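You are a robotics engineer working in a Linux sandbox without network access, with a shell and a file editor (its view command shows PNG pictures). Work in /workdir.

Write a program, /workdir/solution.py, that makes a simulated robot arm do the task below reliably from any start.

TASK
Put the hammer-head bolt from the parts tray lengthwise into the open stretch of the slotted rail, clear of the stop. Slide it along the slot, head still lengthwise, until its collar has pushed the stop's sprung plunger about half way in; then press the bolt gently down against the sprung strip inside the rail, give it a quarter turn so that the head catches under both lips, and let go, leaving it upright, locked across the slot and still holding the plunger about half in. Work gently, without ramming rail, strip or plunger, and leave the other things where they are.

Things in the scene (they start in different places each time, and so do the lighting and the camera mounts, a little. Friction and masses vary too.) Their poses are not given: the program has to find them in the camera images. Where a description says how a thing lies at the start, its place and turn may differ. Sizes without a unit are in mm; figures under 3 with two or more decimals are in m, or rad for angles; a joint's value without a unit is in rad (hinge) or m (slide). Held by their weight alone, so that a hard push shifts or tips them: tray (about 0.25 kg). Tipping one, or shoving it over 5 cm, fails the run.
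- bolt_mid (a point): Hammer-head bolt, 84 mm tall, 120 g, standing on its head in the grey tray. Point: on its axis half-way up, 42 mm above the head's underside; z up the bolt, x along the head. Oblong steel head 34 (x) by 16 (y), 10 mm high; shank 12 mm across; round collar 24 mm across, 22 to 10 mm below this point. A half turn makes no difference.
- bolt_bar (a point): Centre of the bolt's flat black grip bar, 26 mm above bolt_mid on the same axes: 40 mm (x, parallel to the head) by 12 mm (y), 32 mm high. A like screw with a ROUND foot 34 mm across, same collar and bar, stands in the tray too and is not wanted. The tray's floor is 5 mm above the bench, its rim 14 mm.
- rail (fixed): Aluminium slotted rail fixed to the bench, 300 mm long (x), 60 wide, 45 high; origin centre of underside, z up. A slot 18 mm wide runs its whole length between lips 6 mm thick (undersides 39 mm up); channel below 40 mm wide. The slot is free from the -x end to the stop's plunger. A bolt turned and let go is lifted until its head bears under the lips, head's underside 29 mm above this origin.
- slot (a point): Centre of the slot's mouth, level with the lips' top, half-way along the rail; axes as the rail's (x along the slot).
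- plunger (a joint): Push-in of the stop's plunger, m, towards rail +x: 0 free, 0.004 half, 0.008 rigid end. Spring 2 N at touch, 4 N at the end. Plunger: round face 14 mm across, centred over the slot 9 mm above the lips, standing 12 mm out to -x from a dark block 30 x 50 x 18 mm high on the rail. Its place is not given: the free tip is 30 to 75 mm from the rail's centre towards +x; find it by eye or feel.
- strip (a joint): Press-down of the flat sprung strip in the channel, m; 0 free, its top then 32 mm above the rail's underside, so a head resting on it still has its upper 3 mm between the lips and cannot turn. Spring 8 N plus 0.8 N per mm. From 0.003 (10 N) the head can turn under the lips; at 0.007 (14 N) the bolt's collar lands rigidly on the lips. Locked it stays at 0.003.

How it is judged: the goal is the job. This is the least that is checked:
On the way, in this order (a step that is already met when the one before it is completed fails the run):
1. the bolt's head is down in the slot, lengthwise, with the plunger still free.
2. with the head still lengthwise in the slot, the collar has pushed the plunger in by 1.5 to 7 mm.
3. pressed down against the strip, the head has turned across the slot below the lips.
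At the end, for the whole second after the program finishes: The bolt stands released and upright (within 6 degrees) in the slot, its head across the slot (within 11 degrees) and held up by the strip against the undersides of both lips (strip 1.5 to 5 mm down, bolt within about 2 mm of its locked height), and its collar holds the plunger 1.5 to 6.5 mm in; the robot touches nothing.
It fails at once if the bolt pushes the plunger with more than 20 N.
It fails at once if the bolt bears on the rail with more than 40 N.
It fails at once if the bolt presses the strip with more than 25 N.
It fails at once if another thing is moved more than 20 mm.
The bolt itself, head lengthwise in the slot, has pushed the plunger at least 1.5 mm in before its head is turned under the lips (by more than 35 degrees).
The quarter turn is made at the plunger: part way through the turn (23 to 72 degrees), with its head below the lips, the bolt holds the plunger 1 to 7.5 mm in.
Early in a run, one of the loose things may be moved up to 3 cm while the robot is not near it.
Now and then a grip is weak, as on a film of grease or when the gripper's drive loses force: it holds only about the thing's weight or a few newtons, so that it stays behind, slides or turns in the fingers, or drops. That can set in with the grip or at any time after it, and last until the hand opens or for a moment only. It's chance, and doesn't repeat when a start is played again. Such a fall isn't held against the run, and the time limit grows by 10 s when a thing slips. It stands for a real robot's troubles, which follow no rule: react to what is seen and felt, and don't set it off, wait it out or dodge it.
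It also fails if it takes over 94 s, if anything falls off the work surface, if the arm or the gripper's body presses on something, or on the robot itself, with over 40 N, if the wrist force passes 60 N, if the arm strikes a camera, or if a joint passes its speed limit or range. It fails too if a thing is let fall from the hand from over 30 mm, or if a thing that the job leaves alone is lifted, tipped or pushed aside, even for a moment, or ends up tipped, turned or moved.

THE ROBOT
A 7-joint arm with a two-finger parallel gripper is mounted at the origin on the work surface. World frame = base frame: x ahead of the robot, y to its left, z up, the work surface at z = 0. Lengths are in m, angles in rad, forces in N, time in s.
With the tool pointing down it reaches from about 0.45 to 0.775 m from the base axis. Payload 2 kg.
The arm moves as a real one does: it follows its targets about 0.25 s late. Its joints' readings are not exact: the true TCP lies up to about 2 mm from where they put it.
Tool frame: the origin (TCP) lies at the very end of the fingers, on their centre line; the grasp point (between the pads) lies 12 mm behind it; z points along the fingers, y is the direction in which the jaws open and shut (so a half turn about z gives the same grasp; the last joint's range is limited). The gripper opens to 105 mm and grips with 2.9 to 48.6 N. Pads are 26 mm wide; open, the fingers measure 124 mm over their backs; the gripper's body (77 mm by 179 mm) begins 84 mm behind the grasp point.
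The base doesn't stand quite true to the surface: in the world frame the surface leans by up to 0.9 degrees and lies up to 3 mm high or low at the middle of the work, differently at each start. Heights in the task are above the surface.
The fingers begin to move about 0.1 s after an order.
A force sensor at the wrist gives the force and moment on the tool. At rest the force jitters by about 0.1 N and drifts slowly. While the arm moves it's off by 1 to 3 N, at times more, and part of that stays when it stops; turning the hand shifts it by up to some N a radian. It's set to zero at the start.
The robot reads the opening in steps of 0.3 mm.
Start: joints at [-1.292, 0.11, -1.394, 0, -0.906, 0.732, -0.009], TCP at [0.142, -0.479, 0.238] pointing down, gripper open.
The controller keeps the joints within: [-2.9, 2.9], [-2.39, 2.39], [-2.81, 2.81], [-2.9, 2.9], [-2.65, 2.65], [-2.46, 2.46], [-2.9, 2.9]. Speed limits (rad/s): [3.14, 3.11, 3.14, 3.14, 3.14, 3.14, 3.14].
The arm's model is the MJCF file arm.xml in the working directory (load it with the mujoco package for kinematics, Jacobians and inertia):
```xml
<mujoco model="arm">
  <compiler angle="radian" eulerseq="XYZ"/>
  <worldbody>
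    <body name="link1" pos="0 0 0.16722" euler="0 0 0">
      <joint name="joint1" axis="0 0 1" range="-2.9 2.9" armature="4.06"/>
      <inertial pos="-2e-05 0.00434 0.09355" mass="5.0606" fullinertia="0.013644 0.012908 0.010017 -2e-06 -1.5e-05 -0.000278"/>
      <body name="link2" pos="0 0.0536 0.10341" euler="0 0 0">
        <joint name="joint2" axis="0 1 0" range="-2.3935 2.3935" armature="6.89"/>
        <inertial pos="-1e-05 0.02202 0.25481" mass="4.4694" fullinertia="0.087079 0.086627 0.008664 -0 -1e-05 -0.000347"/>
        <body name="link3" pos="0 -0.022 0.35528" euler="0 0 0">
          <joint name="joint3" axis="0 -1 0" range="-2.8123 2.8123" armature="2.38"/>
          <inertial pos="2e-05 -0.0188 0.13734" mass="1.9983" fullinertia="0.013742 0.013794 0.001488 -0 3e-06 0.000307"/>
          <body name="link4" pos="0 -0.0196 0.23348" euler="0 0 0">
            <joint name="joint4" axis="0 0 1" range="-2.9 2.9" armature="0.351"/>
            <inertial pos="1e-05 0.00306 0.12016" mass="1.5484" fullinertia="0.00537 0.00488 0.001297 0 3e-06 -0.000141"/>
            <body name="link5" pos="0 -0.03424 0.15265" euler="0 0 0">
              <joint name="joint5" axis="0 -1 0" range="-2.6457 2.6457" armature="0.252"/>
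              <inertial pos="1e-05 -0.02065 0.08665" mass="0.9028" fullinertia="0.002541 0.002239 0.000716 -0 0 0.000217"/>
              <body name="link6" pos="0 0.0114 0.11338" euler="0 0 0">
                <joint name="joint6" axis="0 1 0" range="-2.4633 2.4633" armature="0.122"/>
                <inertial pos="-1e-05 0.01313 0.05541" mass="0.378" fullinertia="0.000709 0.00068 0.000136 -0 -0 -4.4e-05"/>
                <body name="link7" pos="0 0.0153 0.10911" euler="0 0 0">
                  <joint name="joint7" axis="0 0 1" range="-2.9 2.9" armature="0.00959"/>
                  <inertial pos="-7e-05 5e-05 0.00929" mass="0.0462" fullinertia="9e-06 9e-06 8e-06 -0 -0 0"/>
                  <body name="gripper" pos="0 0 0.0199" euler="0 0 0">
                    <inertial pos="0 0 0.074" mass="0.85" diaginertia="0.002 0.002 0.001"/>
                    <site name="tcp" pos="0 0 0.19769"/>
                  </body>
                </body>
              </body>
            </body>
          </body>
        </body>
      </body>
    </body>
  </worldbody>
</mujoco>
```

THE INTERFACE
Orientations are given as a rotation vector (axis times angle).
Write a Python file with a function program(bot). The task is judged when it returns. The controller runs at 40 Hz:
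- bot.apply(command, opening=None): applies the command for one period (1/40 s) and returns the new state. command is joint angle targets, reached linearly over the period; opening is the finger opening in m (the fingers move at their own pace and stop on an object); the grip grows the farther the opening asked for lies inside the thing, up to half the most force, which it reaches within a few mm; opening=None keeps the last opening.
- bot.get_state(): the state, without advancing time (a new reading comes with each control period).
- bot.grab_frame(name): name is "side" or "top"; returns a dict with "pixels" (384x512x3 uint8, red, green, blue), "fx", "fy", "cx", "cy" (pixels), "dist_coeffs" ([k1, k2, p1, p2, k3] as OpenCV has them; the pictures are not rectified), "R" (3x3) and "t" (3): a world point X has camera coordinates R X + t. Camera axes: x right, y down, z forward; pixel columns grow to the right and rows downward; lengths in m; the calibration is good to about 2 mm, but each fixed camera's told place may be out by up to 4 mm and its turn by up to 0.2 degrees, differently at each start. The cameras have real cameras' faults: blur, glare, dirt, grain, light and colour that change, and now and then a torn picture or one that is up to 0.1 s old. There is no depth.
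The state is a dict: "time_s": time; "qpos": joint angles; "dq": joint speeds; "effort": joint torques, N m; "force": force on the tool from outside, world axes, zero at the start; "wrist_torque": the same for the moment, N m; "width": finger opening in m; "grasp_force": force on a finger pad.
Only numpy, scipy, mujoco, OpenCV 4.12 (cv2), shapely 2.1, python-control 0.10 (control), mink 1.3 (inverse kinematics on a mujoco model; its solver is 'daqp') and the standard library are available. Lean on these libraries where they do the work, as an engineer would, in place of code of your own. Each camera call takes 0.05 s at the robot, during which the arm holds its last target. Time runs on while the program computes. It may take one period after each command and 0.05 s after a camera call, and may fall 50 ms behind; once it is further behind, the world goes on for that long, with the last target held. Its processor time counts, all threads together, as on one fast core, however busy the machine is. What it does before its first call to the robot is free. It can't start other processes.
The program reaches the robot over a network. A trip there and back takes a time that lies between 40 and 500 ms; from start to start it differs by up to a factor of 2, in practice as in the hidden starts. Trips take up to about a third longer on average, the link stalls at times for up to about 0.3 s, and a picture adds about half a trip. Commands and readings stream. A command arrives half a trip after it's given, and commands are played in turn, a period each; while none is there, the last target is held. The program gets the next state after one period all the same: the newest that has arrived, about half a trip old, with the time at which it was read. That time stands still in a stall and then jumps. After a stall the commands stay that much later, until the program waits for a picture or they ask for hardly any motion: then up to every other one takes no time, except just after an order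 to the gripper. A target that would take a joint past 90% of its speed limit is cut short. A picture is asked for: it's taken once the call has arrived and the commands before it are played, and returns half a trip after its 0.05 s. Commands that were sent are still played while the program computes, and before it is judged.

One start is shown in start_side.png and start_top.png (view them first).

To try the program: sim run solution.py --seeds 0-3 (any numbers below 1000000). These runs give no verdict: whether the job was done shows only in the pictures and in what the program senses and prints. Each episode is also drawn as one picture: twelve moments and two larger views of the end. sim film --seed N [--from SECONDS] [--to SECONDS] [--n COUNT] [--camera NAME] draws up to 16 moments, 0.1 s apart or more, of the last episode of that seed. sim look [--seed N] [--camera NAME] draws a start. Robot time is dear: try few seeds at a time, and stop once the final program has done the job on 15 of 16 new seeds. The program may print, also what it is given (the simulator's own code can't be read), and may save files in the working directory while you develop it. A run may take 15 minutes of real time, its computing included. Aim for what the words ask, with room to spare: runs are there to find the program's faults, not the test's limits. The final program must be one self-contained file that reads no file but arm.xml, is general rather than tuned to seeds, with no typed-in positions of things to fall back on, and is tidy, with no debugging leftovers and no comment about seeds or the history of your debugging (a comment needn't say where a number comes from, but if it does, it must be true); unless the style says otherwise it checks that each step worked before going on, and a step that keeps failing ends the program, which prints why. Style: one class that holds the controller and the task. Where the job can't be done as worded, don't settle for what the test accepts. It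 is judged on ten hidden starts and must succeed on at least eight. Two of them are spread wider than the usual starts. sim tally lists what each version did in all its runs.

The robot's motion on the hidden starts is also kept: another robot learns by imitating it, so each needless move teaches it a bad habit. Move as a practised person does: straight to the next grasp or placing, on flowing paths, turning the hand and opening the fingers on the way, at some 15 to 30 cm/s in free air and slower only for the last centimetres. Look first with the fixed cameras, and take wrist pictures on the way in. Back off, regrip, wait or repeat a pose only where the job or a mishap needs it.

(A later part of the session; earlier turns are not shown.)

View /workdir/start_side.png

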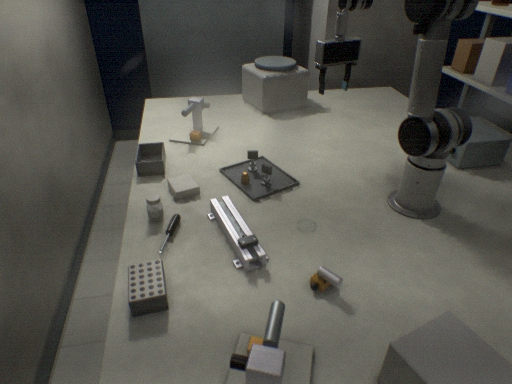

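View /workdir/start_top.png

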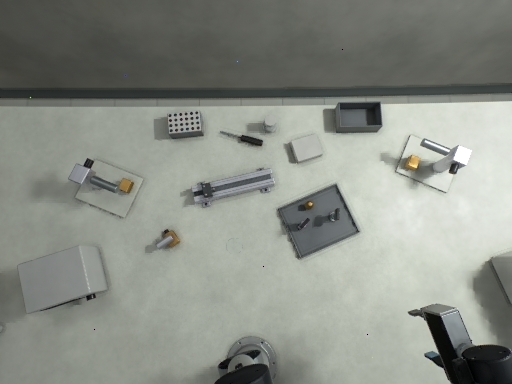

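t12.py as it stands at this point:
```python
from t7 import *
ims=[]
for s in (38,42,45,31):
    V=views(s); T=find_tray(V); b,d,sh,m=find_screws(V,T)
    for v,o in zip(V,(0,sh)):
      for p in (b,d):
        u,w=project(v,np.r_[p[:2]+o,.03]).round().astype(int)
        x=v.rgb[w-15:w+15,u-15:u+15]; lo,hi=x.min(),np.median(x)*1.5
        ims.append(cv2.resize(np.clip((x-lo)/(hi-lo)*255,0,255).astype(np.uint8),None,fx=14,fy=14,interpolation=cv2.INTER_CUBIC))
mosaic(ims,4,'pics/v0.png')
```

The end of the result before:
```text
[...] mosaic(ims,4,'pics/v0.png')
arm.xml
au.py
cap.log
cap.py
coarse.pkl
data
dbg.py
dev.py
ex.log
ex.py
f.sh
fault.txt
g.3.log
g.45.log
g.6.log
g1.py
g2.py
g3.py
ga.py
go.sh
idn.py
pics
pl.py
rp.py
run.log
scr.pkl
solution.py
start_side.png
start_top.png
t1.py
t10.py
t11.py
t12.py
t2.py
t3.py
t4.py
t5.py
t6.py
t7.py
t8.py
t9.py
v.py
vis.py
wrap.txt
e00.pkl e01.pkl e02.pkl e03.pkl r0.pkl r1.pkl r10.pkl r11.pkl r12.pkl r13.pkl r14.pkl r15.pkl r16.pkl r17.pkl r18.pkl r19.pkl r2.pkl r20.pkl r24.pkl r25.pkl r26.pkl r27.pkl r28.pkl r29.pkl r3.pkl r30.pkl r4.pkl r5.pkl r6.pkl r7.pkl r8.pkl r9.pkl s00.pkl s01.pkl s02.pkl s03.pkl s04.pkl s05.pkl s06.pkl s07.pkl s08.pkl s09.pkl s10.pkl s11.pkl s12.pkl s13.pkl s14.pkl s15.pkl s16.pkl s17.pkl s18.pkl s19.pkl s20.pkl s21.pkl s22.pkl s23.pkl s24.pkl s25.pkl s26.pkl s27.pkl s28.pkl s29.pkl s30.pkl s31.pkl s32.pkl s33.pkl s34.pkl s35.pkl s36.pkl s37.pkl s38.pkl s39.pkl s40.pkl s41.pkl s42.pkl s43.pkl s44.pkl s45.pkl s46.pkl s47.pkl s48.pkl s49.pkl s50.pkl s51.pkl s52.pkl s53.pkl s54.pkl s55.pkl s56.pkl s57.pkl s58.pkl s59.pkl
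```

```bash
cd /workdir; sed -n 300,352p solution.py; sed -n 620,950p solution.py
```

```bash
cd /workdir; sed -n 950,1295p solution.py; cat t7.py
```

```bash
cd /workdir; export OMP_NUM_THREADS=1 OPENBLAS_NUM_THREADS=1; python t12.py
```

View /workdir/pics/v0.png

```text
            weighted = slopes.T * patch.weight / patch.noise ** 2
            normal, pull = normal + weighted @ slopes, pull + weighted @ patch.rest
        values += steps * np.clip(1.3 * np.linalg.solve(normal, pull), -4, 4)
    return values


def misfits(patches, drawing, candidates, soft=0., robust=True):
    """Misfit of each candidate, all judged by the same noise level."""
    total = np.zeros(len(candidates))
    for patch in patches:
        explain(patch, drawing(patch.view, candidates[0]), soft)
        noise = patch.noise * (1 if robust else 3)
        total += [explain(patch, drawing(patch.view, values), soft, noise) for values in candidates]
    return total


# ---------------------------------------------------------------- finding things

def plane_grid(xs, ys, z, pose=(0, 0, 0)):
    x, y = np.meshgrid(xs, ys, indexing='ij')
    return np.stack([x, y, np.full_like(x, z)], -1) @ rot_z(pose[2]).T + [pose[0], pose[1], 0]


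def work_area(z, step):
    return plane_grid(np.arange(.15, .9, step), np.arange(-.7, .6, step), z)


def contrast_plan(view, grid, sigma, floor):
    """The picture mapped onto a level grid, at even local contrast."""
    detail = sharp(sample(view, np.log(view.grey + 15), grid), sigma)
    return detail / np.sqrt(blur(detail * detail, 3 * sigma) + floor ** 2)


def rectangle(u, v, half_u, half_v, step):
    return np.clip((half_u - abs(u)) / step + .5, 0, 1) * np.clip((half_v - abs(v)) / step + .5, 0, 1)


def match(plan, step, rectangles, yaw, sigma):
    """How well a sum of (tone, centre, half length, half width) rectangles suits each point of a plan."""
    n = int(max(abs(centre) + np.hypot(*size) for _, centre, *size in rectangles) / step + 2 * sigma)
    a, b = np.mgrid[-n:n + 1, -n:n + 1] * step
    u, v = a * np.cos(yaw) + b * np.sin(yaw), b * np.cos(yaw) - a * np.sin(yaw)
    pattern = sum(tone * rectangle(u - centre, v, *size, step) for tone, centre, *size in rectangles)
    kernel = sharp(pattern.astype(np.float32), sigma)
    return cv2.filter2D(plan, -1, kernel / np.linalg.norm(kernel), borderType=cv2.BORDER_CONSTANT)


def best_pose(grid, yaws, score):
    scores = np.array([score(yaw) for yaw in yaws])
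    k, i, j = np.unravel_index(scores.argmax(), scores.shape)
    return np.r_[grid[i, j, :2], yaws[k]]


        self.take(self.bot.apply(joints, opening))

    def tare(self):
        self.zero = np.mean([moment.wrench for moment in self.history[-8:]], 0)

    def load(self, samples=3):
        """Force and moment on the hand since the last tare."""
        return np.mean([moment.wrench for moment in self.history[-samples:]], 0) - self.zero

    def side_load(self):
        """Level force on the bolt's head, from the moment, which a turn of the hand disturbs less."""
        moment = self.load()[3:]
        return np.array([-moment[1], moment[0], 0]) / HEAD_LEVER

    def speed(self):
        old, new = self.history[-4:][0], self.history[-1]
        return np.linalg.norm((new.pose - old.pose) * [1, 1, 1, .05]) / max(new.time - old.time, PERIOD)

    def wait_until(self, done, seconds, opening=None):
        for _ in range(int(seconds / PERIOD)):
            self.send(self.command, opening)
            if done() and not self.stalled:
                return True
        return False

    def settle(self):
        self.wait_until(lambda: self.speed() < 2 * MM and np.linalg.norm(self.pose[:3] - self.command[:3]) < MM,
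                        self.lag + .7)

    def move(self, *stops, opening=None, guard=None):
        """Follow flow(). A stop is a pose, with the hand's lean about the jaws' axis as a fifth number if any."""
        for point in flow(np.r_[self.command, self.lean], *stops):
            self.lean = point[4]
            self.send(point[:4], opening)
            if guard:
                guard()

    def halt(self, reason):
        self.move(np.r_[self.pose, self.lean])
        raise RuntimeError(reason)

    def guard_bump(self):
        if self.load()[2] > 9:
            self.halt('the hand came down on something')

    def guard_hold(self):
        if self.state['width'] < 7 * MM:
            over_slot = np.linalg.norm(self.pose - self.hand_for(ENTRY, LIP_TOP, self.pose[3])) < 40 * MM
            self.holding, self.in_rail = False, self.in_rail or over_slot
            self.lost = not self.in_rail
            rush = self.command - self.sent_before
            for share in np.linspace(1, 0, 8):
                self.send(self.command + share * rush)
            raise RuntimeError('the bolt has slipped out of the fingers')

    def creep_down(self, lowest, overrun, force=2.):
        """Go down, with the targets `overrun` ahead of the arm, until a touch; say whether one was felt."""
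        while self.load(2)[2] < force and self.command[2] > lowest:
            self.send(self.command - [0, 0, overrun / self.lag * PERIOD * (not self.stalled), 0])
            if self.holding:
                self.guard_hold()
        return self.load(2)[2] >= force

    def open_fingers(self, opening=OPEN):
        self.wait_until(lambda: self.state['width'] > opening - 8 * MM, 1 + self.lag, opening)
        self.holding = False

    def close_fingers(self, up_to=13.5 * MM):
        if not self.wait_until(lambda: self.state['grasp_force'] > 18 and 10 * MM < self.state['width'] < up_to,
                               .9 + self.lag, SHUT):
            self.lost = self.lost or self.state['width'] < 7 * MM
            self.open_fingers(up_to + 24 * MM)
            raise RuntimeError('no firm grip on the bar')
        self.holding = True

    # ------------------------------------------------------------ the survey

    def look(self, name):
        """A picture. The time it takes also tells how late the arm will follow its targets."""
        began = self.bot.get_state()['time_s']
        view = make_view(name, [self.bot.grab_frame(name) for _ in range(3)])
        self.take(self.bot.get_state())
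        self.lags.append(.17 + (self.state['time_s'] - began) / 3)
        self.lag = float(np.clip(min(self.lags[:2]), .25, .9))
        return view

    def true(self, view):
        """The view with the camera's errors, as far as they are known, taken out."""
        return corrected(view, self.unknowns[view.name])

    @staticmethod
    def on_bench(u, xy, height=0.):
        return np.r_[xy[:2], height + u['bench'] @ np.r_[1, xy[:2] - BENCH_MIDDLE]]

    def sighting(self, view, seen, where, spread):
        """The fact that the point where(unknowns) appears at `seen` in the view as now corrected.
        spread: how far off that may be, in pixels or as two level vectors."""
        now = self.true(view)
        pixel = project(now, seen)
        scale = np.linalg.inv((project(now, seen + spread) - pixel).T) if np.ndim(spread) else np.eye(2) / spread
        return lambda u: scale @ (project(corrected(view, u[view.name]), where(u)) - pixel)

    def sight_hand(self, view, *scene):
        """Fit the hand in the view, which ties the camera to the arm; return the scene's parameters."""
        position = self.pose[:3]
        seen, values = fit_hand(self.true(view), position, self.rotation, self.state['width'], *scene)
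        self.hand_sightings.append(self.sighting(view, seen, lambda u: position, 1.))
        return seen, values

    def solve(self):
        """The arm's own error changes from place to place, so its newest sighting counts most."""
        names = list(self.unknowns)
        cuts = np.cumsum([len(self.unknowns[name]) for name in names])[:-1]

        def residuals(x):
            u = dict(zip(names, np.split(x, cuts)))
            *older, newest = self.hand_sightings
            return np.concatenate([fact(u) for fact in self.facts] + [fact(u) / .3 for fact in older] + [newest(u) / .1])

        best = least_squares(residuals, np.concatenate(list(self.unknowns.values())), loss='soft_l1', f_scale=2,
                             x_scale=MM, ftol=1e-3, max_nfev=8)
        self.unknowns = dict(zip(names, np.split(best.x, cuts)))

    def new_unknown(self, value):
        name = len(self.unknowns)
        self.unknowns[name] = np.array(value, float)
        return name

    def survey(self):
        side = self.look('side')
        views = [self.look('top'), side]
        trays = find_tray(views)
        rails = find_rail(views, trays[0])
        if np.any(abs(rails[0] - rails[1])[:3] > [25 * MM, 30 * MM, .05]):
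            raise RuntimeError('the cameras disagree about the rail')
        self.note_screws(views, trays)
        self.rail_in = {view.name: pose for view, pose in zip(views, rails)}
        self.unknowns['rail'] = rails[0][:3].copy()
        for view in views:
            pose = self.rail_in[view.name]
            along, across, _ = rot_z(pose[2]).T
            for back, along_spread in ((0., 1.2 * MM), (.15, 20 * MM)):
                self.facts.append(self.sighting(
                    view, np.r_[pose[:2], LIP_TOP] - back * along, lambda u, back=back: self.on_rail(u, -back, LIP_TOP),
                    np.array([along_spread * along, .5 * MM * across])))
            self.sight_hand(view)
        self.solve()
        self.without_bolt = {view.name: self.paint_out_bolt(view) for view in views}

    def note_screws(self, views, trays):
        bolt, decoy, shift, margin = find_screws([self.true(view) for view in views], trays)
        if margin < 25:
            raise RuntimeError('the bolt cannot be told from the round-footed screw')
        self.bolt, self.decoy = (self.new_unknown(pose[:2]) for pose in (bolt, decoy))
        self.bolt_place, self.bolt_yaw = self.bolt, bolt[2]
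        for name, pose in ((self.bolt, bolt), (self.decoy, decoy)):
            for view, moved in zip(views, (0, shift)):
                self.facts.append(self.sighting(
                    view, np.r_[pose[:2] + moved, TRAY_FLOOR + BAR_CENTRE],
                    lambda u, name=name: self.on_bench(u, u[name], TRAY_FLOOR + BAR_CENTRE), .25))
        self.tray, self.tray_view = trays[0], views[1]
        self.bolt_base = TRAY_FLOOR

    def around_bolt(self, view, *size):
        """Mask of a box around the standing bolt."""
        underside = self.on_bench(self.unknowns, self.unknowns[self.bolt], self.bolt_base)
        return 1 - outside(self.true(view), box(*size, '').points @ rot_z(self.bolt_yaw).T + underside)

    def paint_out_bolt(self, view):
        return cv2.inpaint(view.grey, self.around_bolt(view, -25, 25, -15, 15, -3, 90), 3, cv2.INPAINT_NS)

    def on_rail(self, u, station, height):
        """The point over the slot's middle at `station` beyond the free plunger's tip."""
        x, y, yaw = u['rail']
        return self.on_bench(u, np.array([x + station * np.cos(yaw), y + station * np.sin(yaw)]), height)

    def rail_axes(self):
        return rot_z(self.unknowns['rail'][2]).T

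    def station(self, u, point):
        return (point[:2] - u['rail'][:2]) @ rot_z(u['rail'][2])[:2, 0]

    def held(self, pose, height):
        """Function of the unknowns for the point on the held bolt's axis at `height` above its underside."""
        grip, x = self.grip, rot_z(pose[3])[:, 0]
        return lambda u: pose[:3] + u[grip][0] * x + (u[grip][1] + height - TIPS_ON_BOLT) * UP

    def new_grip(self, offset=(0., 0.)):
        """The bolt's place in the fingers: its offsets along the bar and upward."""
        grip = self.grip = self.new_unknown(offset)
        self.facts.append(lambda u: (u[grip] - offset) / (4 * MM))

    def hand_for(self, station, height, yaw):
        """The pose that brings the held bolt's underside to a place on the rail."""
        offset = self.held(np.r_[0, 0, 0, yaw], 0.)(self.unknowns)
        return np.r_[self.on_rail(self.unknowns, station, height) - offset, yaw]

    def rail_scene(self, view, bolt_faces):
        """Faces behind and between the fingers, with the rail as it was first found in this view."""
        pose = self.rail_in[view.name]
        faces = draw_rail(view, pose)
        stop = [face for face in faces if face[0].startswith(('plunger', 'block', 'stud'))]
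        rail = faces[:-len(stop)]
        stop_in_front = (view.eye[:2] - pose[:2]) @ rot_z(pose[2])[:2, 0] > 0
        return (rail, bolt_faces + stop) if stop_in_front else (rail + stop, bolt_faces)

    def sight_held_bolt(self):
        view = self.look('side')
        self.guard_hold()
        true, thing = self.true(view), SUNK_BOLT if self.in_rail else BOLT

        def scene(p, rotation, origin):
            underside = origin + rotation @ [p[0], 0, p[1] - TIPS_ON_BOLT]
            return self.rail_scene(view, draw(true, thing, rotation, underside, '0 '))

        expected = self.unknowns[self.grip]
        slides = [0] if self.in_rail else [0, 6, 12, 18, 3, 9, 15, -3, -6, -9, -12, -15, -18, -21, -24]
        seen, offset = self.sight_hand(view, scene, [expected + [0, slide * MM] for slide in slides], [MM, MM])
        bar, was = (seen + self.rotation @ [e, 0, dz + BAR_CENTRE - TIPS_ON_BOLT] for e, dz in (offset, expected))
        if not self.in_rail and np.linalg.norm(project(true, bar) - project(true, was)) > 1:
            print('The bolt has shifted in the fingers.')
            self.new_grip(offset)
        self.facts.append(self.sighting(view, bar, self.held(self.pose, BAR_CENTRE), .2))
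        self.solve()

    def sight_bolt_in_rail(self, left):
        """The released bolt's underside and yaw, given the x, y and yaw at which the hand left it."""
        view = self.look('side')
        true, along = self.true(view), self.rail_axes()[0]

        def underside(p):
            return self.on_bench(self.unknowns, p, LOCKED_AT if abs(self.skew(p[2])) > CAUGHT else STRIP_TOP)

        def scene(p, *_):
            return self.rail_scene(view, draw(true, SUNK_BOLT, rot_z(p[2]), underside(p), '0 '))

        def drawing(view, p):
            return sum(scene(p), [])

        shifted = [left + np.r_[along[:2] * way, 0] for way in np.arange(-36, 10, 3) * MM]
        patches = [make_patch(true, scene(shifted[0])[1] + scene(shifted[-1])[1], margin=8, fine=4)]
        best = shifted[misfits(patches, drawing, shifted).argmin()]
        turned = [best + [0, 0, angle] for angle in np.radians(np.arange(-30, 31, 10))]
        best = fit(patches, drawing, turned[misfits(patches, drawing, turned).argmin()], [MM, MM, .06], (.7, 0, 0, 0))
        return np.r_[underside(best), best[2]]

    # ------------------------------------------------------------ fetching the bolt

    def easy_yaw(self, yaw, xy):
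        """Of the two equal yaws, the one that needs least of the last joint."""
        swing = np.arctan2(xy[1], xy[0]) - np.arctan2(self.command[1], self.command[0])
        return nearest_half_turn(yaw, self.command[3] + swing + self.ik.q[6] - np.clip(self.ik.q[6], -.9, .9))

    def over_bolt(self, height):
        xy = self.unknowns[self.bolt]
        return np.r_[self.on_bench(self.unknowns, xy, self.bolt_base + height), self.easy_yaw(self.bolt_yaw, xy)]

    def lifted(self, pose):
        """The pose above `pose` at which a held bolt clears everything on the bench."""
        return np.r_[pose[:2], max(pose[2], self.on_bench(self.unknowns, pose, CLEAR)[2]), pose[3:]]

    def look_again(self):
        """Stand aside, out of the top camera's way, and find the screws in the tray afresh."""
        aside = np.r_[rot_z(-.3) @ self.over_bolt(CLEAR)[:3], self.command[3]]
        self.move(self.lifted(self.command), aside, opening=OPEN)
        self.settle()
        views = [self.look('top'), self.look('side')]
        self.note_screws(views, find_tray([self.true(view) for view in views]))
        self.solve()

    def note_shift(self, view, shift):
        """The bolt has been nudged, so that it appears `shift` pixels from where it did."""
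        old, base, true = self.bolt, self.bolt_base + BAR_CENTRE, self.true(view)
        bar = self.on_bench(self.unknowns, self.unknowns[old], base)
        per_mm = project(true, bar + np.eye(3)[:2] * MM) - project(true, bar)
        nudge = np.linalg.solve(per_mm.T, shift) * MM
        new = self.bolt = self.new_unknown(bar[:2] + nudge)
        self.facts.append(lambda u: (u[new] - u[old] - nudge) / (.5 * MM))
        self.tray_view = view

    def pick(self):
        for _ in range(3):
            self.move(self.over_bolt(BOLT_TOP + 45 * MM), opening=OPEN)
            self.settle()
            view = self.look('side')
            alike, shift = likeness(self.tray_view, view, self.around_bolt(view, -25, 25, -11, 11, 45, 90))
            if alike > .78 and abs(shift).max() < 1.9:
                break
            print('The bolt is not where it was seen.')
            if self.grip is None:
                self.look_again()
            else:
                self.search()
        else:
            raise RuntimeError('the bolt is never where it was seen')
        if np.linalg.norm(shift) > .4:
            self.note_shift(view, shift)
        self.sight_hand(view)
        self.solve()
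        self.tare()
        grasp = self.over_bolt(TIPS_ON_BOLT)
        self.move(grasp + [0, 0, 55 * MM, 0], grasp, guard=self.guard_bump)
        self.wait_until(lambda: self.guard_bump() or self.pose[2] < grasp[2] + 3 * MM, self.lag + .3)
        self.new_grip()
        self.close_fingers()
        bolt, base, underside, x = self.bolt, self.bolt_base, self.held(self.pose, 0.), self.rotation[:, 0]
        self.facts.append(lambda u: np.array([x, UP]) @ (underside(u) - self.on_bench(u, u[bolt], base)) / (.6 * MM))

    def carry(self):
        """Stop high enough over the rail that a bolt which has slid down in the fingers does not strike it."""
        yaw = self.easy_yaw(self.unknowns['rail'][2], self.unknowns['rail'])
        hover, risen = self.hand_for(ENTRY, LIP_TOP + 26 * MM, yaw), self.lifted(self.command)
        self.move(risen, np.r_[hover[:2], risen[2], yaw], hover, guard=self.guard_hold)
        self.settle()
        self.sight_held_bolt()

    # ------------------------------------------------------------ a dropped bolt

    def ground(self, points):
        """Height of the bench, or of the tray's floor, under points."""
        in_tray = (abs((points - np.r_[self.tray[:2], 0]) @ rot_z(self.tray[2]))[..., :2] < [.12, .1]).all(-1)
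        bench = self.unknowns['bench']
        return bench[0] + (points[..., :2] - BENCH_MIDDLE) @ bench[1:] + TRAY_FLOOR * in_tray

    def search(self):
        """Look for the bolt from the starting pose, where the pictures can be compared with the first ones."""
        self.lost = True
        self.move(self.lifted(self.command), self.home, opening=OPEN)
        self.settle()
        views = [self.look('top'), self.look('side')]
        decoy, way = self.unknowns[self.decoy], np.array([self.tray[:2], self.unknowns['rail'][:2]])
```

```text
        decoy, way = self.unknowns[self.decoy], np.array([self.tray[:2], self.unknowns['rail'][:2]])

        def allowed(points):
            xy = points[..., :2]
            return ((xy > way.min(0) - .17).all(-1) & (xy < way.max(0) + .17).all(-1)
                    & (np.linalg.norm(xy - decoy, axis=-1) > 35 * MM))

        gain, rest, pose = find_dropped([newcomers(self.true(view), self.without_bolt[view.name]) for view in views],
                                        self.ground, allowed)
        if gain < 60:
            raise RuntimeError('the bolt is nowhere to be seen')
        print(f'The bolt is {rest.name} at x = {pose[0]:.3f}, y = {pose[1]:.3f}.')
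        if rest.dip:
            self.stand_up(pose)
            self.look_again()
        else:
            self.bolt, self.bolt_yaw, self.tray_view = self.new_unknown(pose[:2]), pose[2], views[1]
            bolt, bar = self.bolt, np.r_[pose[:2], self.ground(np.r_[pose[:2], 0]) + BAR_CENTRE]
            base = self.bolt_base = bar[2] - self.on_bench(self.unknowns, bar, BAR_CENTRE)[2]
            self.facts += [self.sighting(view, bar, lambda u: self.on_bench(u, u[bolt], base + BAR_CENTRE), .4)
                           for view in views]
        self.lost = False

    def joint_travel(self, stops):
        """The longest way any joint goes through the stops from here, infinite if one is out of reach."""
        start, joints, miss = self.ik.q.copy(), [], 0.
        for point in flow(np.r_[self.command, self.lean], *stops)[::4]:
            miss = max(miss, self.solve_joints(point[:4], point[4]))
            joints.append(self.ik.q.copy())
        self.ik.update(start)
        steps = abs(np.diff(joints, axis=0))
        return steps.sum(0).max() if miss < MM and steps.max() < 2.4 * 4 * PERIOD else np.inf

    def plan_stand_up(self, pose, place):
        """Poses for taking the lying bolt's bar at a slant, and for standing it at `place` from each way of lying."""
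        ground = np.r_[pose[:2], self.ground(np.r_[pose[:2], 0])]
        outward = np.arctan2(place[1], place[0])
        plans = []
        for slant, sense, swing in itertools.product((.75, .5), (1, -1), (0, 1, -1, 2, -2)):
            yaw = np.unwrap([self.easy_yaw(pose[2], pose), pose[2] + np.pi * (sense < 0)])[1]
            tips = rot_z(pose[2]) @ [-4 * MM, 0, 13 * MM * np.sin(slant) + 2 * MM]
            turn = np.unwrap([pose[2], outward + swing])[1] - pose[2]
            take, puts = np.r_[ground + tips, yaw, sense * slant], {}
            for rest in RESTS[1:]:
                from_bar = rot_z(pose[2] + turn) @ rot_y(-rest.dip) @ rot_z(-pose[2]) @ (tips - rest.height * UP)
                puts[rest.name] = np.r_[place + BAR_CENTRE * UP + from_bar, yaw + turn, sense * (slant - rest.dip)]
            put = puts['lying flat']
            travel = self.joint_travel([self.lifted(take), take, self.lifted(take), self.lifted(put), put])
            plans.append((travel + (slant < .6), take, puts))
        travel, take, puts = min(plans, key=lambda plan: plan[0])
        if np.isinf(travel):
            raise RuntimeError('the bolt lies out of reach')
        return take, puts

    def stand_up(self, pose):
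        """Stand the lying bolt on its old place in the tray. The jaws' opening tells how it lies."""
        take, puts = self.plan_stand_up(pose, self.on_bench(self.unknowns, self.unknowns[self.bolt_place], TRAY_FLOOR))
        opening = 66 * MM
        try:
            self.move(self.lifted(take), take + [0, 0, 26 * MM, 0, 0], opening=opening)
            self.settle()
            self.tare()
            if self.creep_down(take[2], 3.5 * MM, 3.):
                self.move(np.r_[self.pose + [0, 0, MM, 0], self.lean])
            self.settle()
            self.close_fingers(up_to=43 * MM)
            rest = min(RESTS[1:], key=lambda rest: abs(rest.width - self.state['width']))
            put = puts[rest.name]
            self.move(self.lifted(take), self.lifted(put), put + [0, 0, 16 * MM, 0, 0], guard=self.guard_hold)
            self.settle()
            self.tare()
            self.creep_down(put[2] - 16 * MM, 2.5 * MM)
            self.move(np.r_[self.pose, self.lean])
            self.open_fingers(rest.width + 24 * MM)
            self.move(np.r_[self.command + np.r_[45 * MM * self.rotation[:, 2], 0], self.lean])
        finally:
            self.move(self.lifted(np.r_[self.command, self.lean]), self.lifted(self.command))

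    # ------------------------------------------------------------ moving in contact

    def begin_contact(self, touch):
        """Under load the arm stops making up for its joints' friction and falls short of its targets.
        From here on send() makes up for the friction, and guide() adds up the remaining shortfall."""
        self.data.qpos[:] = touch.qpos
        mujoco.mj_forward(self.model, self.data)
        self.friction_then = np.clip((touch.effort - self.data.qfrc_bias) / JOINT_FRICTION, -1, 1)
        self.friction_now = self.friction_then.copy()
        self.aim, self.aims = np.r_[touch.pose[:3], self.command[3]], []
        self.trim = np.r_[(self.command - self.aim)[:2], -1.7 * MM]

    def end_contact(self):
        self.friction_now = None
        self.command = self.pose.copy()

    def guide(self, target, speed, turn_rate=1.):
        """One period towards a pose; across the rail the hand also yields to the slot."""
        if not self.stalled:
            gap = target - self.aim
            self.aim = self.aim + gap / max(1, np.linalg.norm(gap[:3]) / speed / PERIOD, abs(gap[3]) / turn_rate / PERIOD)
            self.aims.append(self.aim)
            axes = self.rail_axes()
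            short = axes @ (self.aims[-int(self.lag / PERIOD):][0] - self.pose)[:3]
            short -= np.clip(short, -.2 * MM, .2 * MM)
            push = self.side_load() @ axes[1]
            short[1] += .8 * MM * (push - np.clip(push, -2, 2))
            self.trim = np.clip(self.trim + .4 * PERIOD / self.lag * short @ axes, -6 * MM, 6 * MM)
        self.send(self.aim + np.r_[self.trim, 0])
        self.guard_hold()
        if np.linalg.norm(self.side_load()) > 15 or self.load()[2] > 20:
            raise RuntimeError('the bolt jams in the rail')

    def guide_to(self, target, speed, watch=lambda: False, near=.6 * MM):
        """Go on until the hand is there, or until watch() says so."""
        gap = target - self.aim
        for _ in range(int((np.linalg.norm(gap[:3]) / speed + abs(gap[3]) + self.lag + .6) / PERIOD)):
            self.guide(target, speed)
            gap = target - self.pose
            if watch() or all(abs(self.rail_axes() @ gap[:3]) < [near, 2 * near, near]) and abs(gap[3]) < .02:
                break

    def guard_strip(self, least=4.):
        """With the hand low enough to press, the strip must be felt to push back."""
        if max(moment.pose[2] for moment in self.history[-6:]) < self.strip_z - .8 * MM and self.load(5)[2] < least:
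            raise RuntimeError('the bolt gives way in the fingers')

    # ------------------------------------------------------------ work in the rail

    def lower(self, aim):
        """Let the head down at `aim` until it bears on something. Return the moment before the touch, and
        whether it has reached the strip, which gives way to a firm push where a lip does not."""
        self.move(np.r_[aim[:2], min(self.command[2], aim[2] + LIP_TOP - STRIP_TOP + 7 * MM), aim[3]], guard=self.guard_hold)
        self.wait_until(lambda: self.pose[2] < self.command[2] + 3 * MM, self.lag)
        self.tare()
        while self.creep_down(aim[2] + 2 * MM, 2.2 * MM) or self.creep_down(aim[2] - 9 * MM, 1.6 * MM):
            touch = self.history[-3]
            if touch.pose[2] < aim[2] + 4.5 * MM:
                return touch, True
            self.move(np.r_[self.command[:2], touch.pose[2] - 3.2 * MM, aim[3]])
            self.wait_until(lambda: self.load()[2] > 13, self.lag + .2)
            force, given = self.load()[2], touch.pose[2] - self.pose[2]
            if force > 6.5:
                return touch, force < 11 and given > 1.2 * MM
            if force > 2:
                break
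        self.sight_held_bolt()
        underside = self.held(self.pose, 0.)(self.unknowns)
        self.in_rail = underside[2] < self.on_bench(self.unknowns, underside, LIP_TOP - 6 * MM)[2]
        if self.in_rail:
            raise RuntimeError('the bolt gives way in the fingers')
        return self.history[-1], False

    def insert(self):
        """Lower the head into the slot; if it meets a lip, try again to the side away from that lip."""
        yaw, across, side = nearest_half_turn(self.unknowns['rail'][2], self.command[3]), self.rail_axes()[1], 0
        for offset in np.array([0, 1.4, -1.4, 2.8, -2.8]) * MM:
            touch, self.in_rail = self.lower(self.hand_for(ENTRY, STRIP_TOP, yaw) + np.r_[side * offset * across, 0])
            if self.in_rail:
                break
            load = self.load(8)
            borne_at = (np.cross(UP, load[3:]) - HEAD_LEVER * load[:3]) @ across
            side = side or -np.sign(borne_at)
            self.move(np.r_[self.command[:2], touch.pose[2] + 5 * MM, yaw])
            self.settle()
        else:
            raise RuntimeError('the head does not go into the slot')
        underside = self.held(touch.pose, 0.)
        self.facts.append(lambda u: (underside(u) - self.on_bench(u, underside(u), STRIP_TOP))[2:] / (.3 * MM))
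        self.strip_z = touch.pose[2]
        self.begin_contact(touch)
        self.guide(self.aim, MM)
        self.solve()
        if self.unknowns[self.grip][1] < -6 * MM:
            raise RuntimeError('the bolt hangs too low in the fingers to be turned')

    def depth(self):
        """How far the held bolt's collar stands beyond the free plunger's tip."""
        return self.station(self.unknowns, self.held(self.pose, 0.)(self.unknowns)) + COLLAR_RADIUS

    def slide(self):
        """Slide with the head resting on the strip until the plunger's 2 N are felt, and on to half way."""
        along = self.rail_axes()[0]
        slope = self.unknowns['bench'][1:] @ along[:2]
        forward = np.r_[along + slope * UP, 0]
        origin = np.r_[self.aim[:2], self.strip_z - REST_DEPTH, self.aim[3]]
        self.guide_to(origin, 8 * MM, lambda: self.load()[2] > 6.5, near=0)
        origin, begun = origin - forward * self.depth(), self.depth()
        if begun > -9 * MM:
            self.guide_to(origin - forward * 12 * MM, 10 * MM)
        way, drag = [], []
        while True:
            overrun = 2.2 * MM if self.depth() > -8 * MM else 3.5 * MM
            self.guide(origin + forward * 10 * MM, overrun / self.lag)
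            self.guard_strip()
            way.append(self.depth())
            drag.append(-(3 * self.side_load() + self.load()[:3]) @ along / 4 - STRIP_FRICTION * self.load()[2])
            before = [d for s, d in zip(way, drag) if way[-1] - 3 * MM < s < way[-1] - .7 * MM]
            if way[-1] > max(way[0] + 4 * MM, -8 * MM) and before and drag[-1] > np.median(before) + 1.1:
                break
            if way[-1] > 7 * MM or len(way) * PERIOD > 30 * self.lag:
                raise RuntimeError('the plunger was not felt')
        collar = self.held(self.history[-2].pose, 0.)
        self.facts.append(lambda u: [(self.station(u, collar(u)) + COLLAR_RADIUS) / (.3 * MM)])
        self.strip_z += slope * (way[-2] + PUSH - begun)
        target = origin + forward * (way[-2] + PUSH)
        self.guide_to(np.r_[target[:2], self.strip_z - REST_DEPTH, target[3]], 2.2 * MM / self.lag, self.guard_strip)

    def press(self):
        """The strip's force tells whether the head is well below the lips."""
        for _ in range(3):
            self.guide_to(np.r_[self.aim[:2], self.strip_z - PRESS_DEPTH, self.aim[3]], 8 * MM,
                          lambda: self.load()[2] > 14)
            self.guard_strip(7)
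            lacking = PRESS_FORCE - self.load(5)[2]
            if abs(lacking) < 1.1:
                return
            self.strip_z = self.pose[2] + PRESS_DEPTH - np.clip(lacking / STRIP_RATE, -2 * MM, 3 * MM)
        raise RuntimeError('the strip does not answer as it should')

    def skew(self, yaw):
        return nearest_half_turn(yaw - self.unknowns['rail'][2], 0)

    def turn(self):
        """Turn about the bolt's own axis until the head is across the slot, clockwise if the wrist has room."""
        first, skew = self.aim[3], self.skew(self.aim[3])
        sense = np.sign(skew) if abs(skew) > CAUGHT else (-1 if self.ik.q[6] < 1.1 else 1)
        angle = sense * np.pi / 2 - skew
        offset = self.unknowns[self.grip][0]
        axis = self.aim[:3] + offset * rot_z(first)[:, 0]

        def watch():
            self.guard_strip(6)
            if abs(self.load()[5]) > .4 or self.state['width'] > 14 * MM:
                raise RuntimeError('the head does not turn')

        for share in np.linspace(0, 1, 10 + int(35 * abs(angle))):
            yaw = first + angle * share ** 3 * (10 - 15 * share + 6 * share ** 2)
            target = np.r_[axis - offset * rot_z(yaw)[:, 0], yaw]
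            self.guide(target, 20 * MM, 2.)
            watch()
        self.guide_to(target, 10 * MM, lambda: watch() or abs(self.pose[3] - yaw) < .012)

    def centre(self):
        """Side-on, the camera shows where along the bar the fingers hold; put right what that has cost."""
        self.sight_held_bolt()
        target = np.r_[self.hand_for(PUSH - COLLAR_RADIUS, 0., self.aim[3])[:2], self.aim[2:]]
        off = self.rail_axes() @ (target - self.pose)[:3]
        if abs(off[0]) > MM or abs(off[1]) > 1.5 * MM:
            self.guide_to(target, 6 * MM, self.guard_strip)

    def let_go(self):
        """Ease off until the lips take the strip's force, and open."""
        self.guide_to(np.r_[self.aim[:2], self.strip_z - 2.6 * MM, self.aim[3]], 8 * MM,
                      lambda: self.load(2)[2] < 8 or self.pose[2] > self.strip_z - 3.6 * MM)
        self.withdraw()

    def withdraw(self):
        """Open, draw the fingers up clear of the bar, and see how the bolt stands in the rail."""
        left = np.r_[self.held(self.pose, 0.)(self.unknowns)[:2], self.pose[3]]
        self.end_contact()
        self.open_fingers()
        self.move(self.command + [0, 0, 70 * MM, 0])
        self.settle()
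        self.standing = self.sight_bolt_in_rail(left)

    def check(self):
        depth = self.station(self.unknowns, self.standing) + COLLAR_RADIUS
        askew = np.pi / 2 - abs(self.skew(self.standing[3]))
        report = f'the plunger is seen {depth / MM:.1f} mm in, the head {np.degrees(askew):.0f} degrees off square'
        if abs(depth - HALF_IN) > 2.5 * MM or askew > np.radians(9):
            raise RuntimeError(report)
        print(f'Locked: {report}.')

    def regrip(self):
        """Take hold afresh of the bolt that stands in the rail."""
        yaw = nearest_half_turn(self.standing[3], self.command[3])
        self.caught = abs(self.skew(yaw)) > CAUGHT
        underside = self.standing[:3]
        if not self.caught:
            yaw -= self.skew(yaw)
            underside = self.on_rail(self.unknowns, self.station(self.unknowns, underside), STRIP_TOP)
        grasp, self.standing = np.r_[underside + TIPS_ON_BOLT * UP, yaw], None
        self.tare()
        self.move(grasp + [0, 0, 60 * MM, 0], grasp, opening=WIDE_OPEN, guard=self.guard_bump)
        self.settle()
        self.tare()
        self.zero[2] -= BOLT_WEIGHT
        self.close_fingers()
        self.new_grip()
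        self.strip_z = self.pose[2] + (STRIP_TOP - LOCKED_AT) * self.caught
        self.begin_contact(self.history[-1])

    def recover(self):
        """Leave the bolt standing safely, ready for a new grip."""
        if self.lost:
            self.in_rail = self.caught = False
        elif self.in_rail:
            if self.holding and abs(self.skew(self.pose[3])) < CAUGHT and self.depth() > -6 * MM:
                away = self.pose + np.r_[-self.rail_axes()[0] * (self.depth() + 14 * MM), -self.skew(self.pose[3])]
                self.end_contact()
                self.move(away + [0, 0, MM, 0])
                self.settle()
            if self.standing is None:
                self.withdraw()

    def attempt(self):
        if 'rail' not in self.unknowns:
            self.survey()
        if self.in_rail:
            self.regrip()
        else:
            if not self.holding:
                self.fetch()
            self.carry()
            self.insert()
        if not self.caught:
            self.slide()
        self.press()
        self.turn()
        self.centre()
        self.let_go()
        self.check()

    def fetch(self):
        """A bolt that has slipped close by may have stayed where it stood; pick() searches if it hasn't."""
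        if self.lost and np.linalg.norm(self.pose[:2] - self.unknowns[self.bolt]) > 25 * MM:
            self.search()
        self.lost = False
        self.pick()

    def run(self):
        for _ in range(TRIES):
            try:
                return self.attempt()
            except RuntimeError as mishap:
                print(f'At {self.state["time_s"]:.1f} s: {mishap}.')
                self.recover()
        print(f'Giving up after {TRIES} tries.')


def program(bot):
    BoltLocker(bot).run()
from dev import *; import solution; from solution import *; import time
from multiprocessing import Pool
np.set_printoptions(suppress=True,linewidth=220,precision=1)
def views(s):
    fr=load(s); fr=(fr+fr)[:6]; return [make_view('top',fr[0::2]),make_view('side',fr[1::2])]
def job(s):
    V=views(s); T=find_tray(V); t=time.time(); R=find_rail(V,T[0]); t=time.time()-t; ims=[]
    sc=solution.SC; k,i,j=np.unravel_index(sc.argmax(),sc.shape); top=sc.max(); sc=sc.copy(); sc[max(k-5,0):k+6,max(i-6,0):i+7,max(j-8,0):j+9]=0
    for v,p in zip(V,R):
        u,w=project(v,np.r_[p[:2]+.02*rot_z(p[2])[:2,0],.055]).round().astype(int); lo=np.array([u-16,w-16])
        im=cv2.resize(stretch(v.rgb[w-16:w+16,u-16:u+16]),None,fx=5,fy=5,interpolation=cv2.INTER_CUBIC)
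        for l,uv in draw_rail(v,p):
            if l in('stud top','block top'): cv2.polylines(im,[((uv-lo+.5)*5).astype(np.int32)],True,(255,0,0))
        ims.append(im)
    return '%d %.2f %s %s %.2f'%(s,sc.max()/top,R[0]*1e3,(R[1]-R[0])*1e3,t),ims
if __name__=='__main__':
    r=Pool(4).map(job,range(60)); print(*[x[0] for x in r],sep='\n'); mosaic(sum([x[1] for x in r],[]),12,'pics/v0.png')
```

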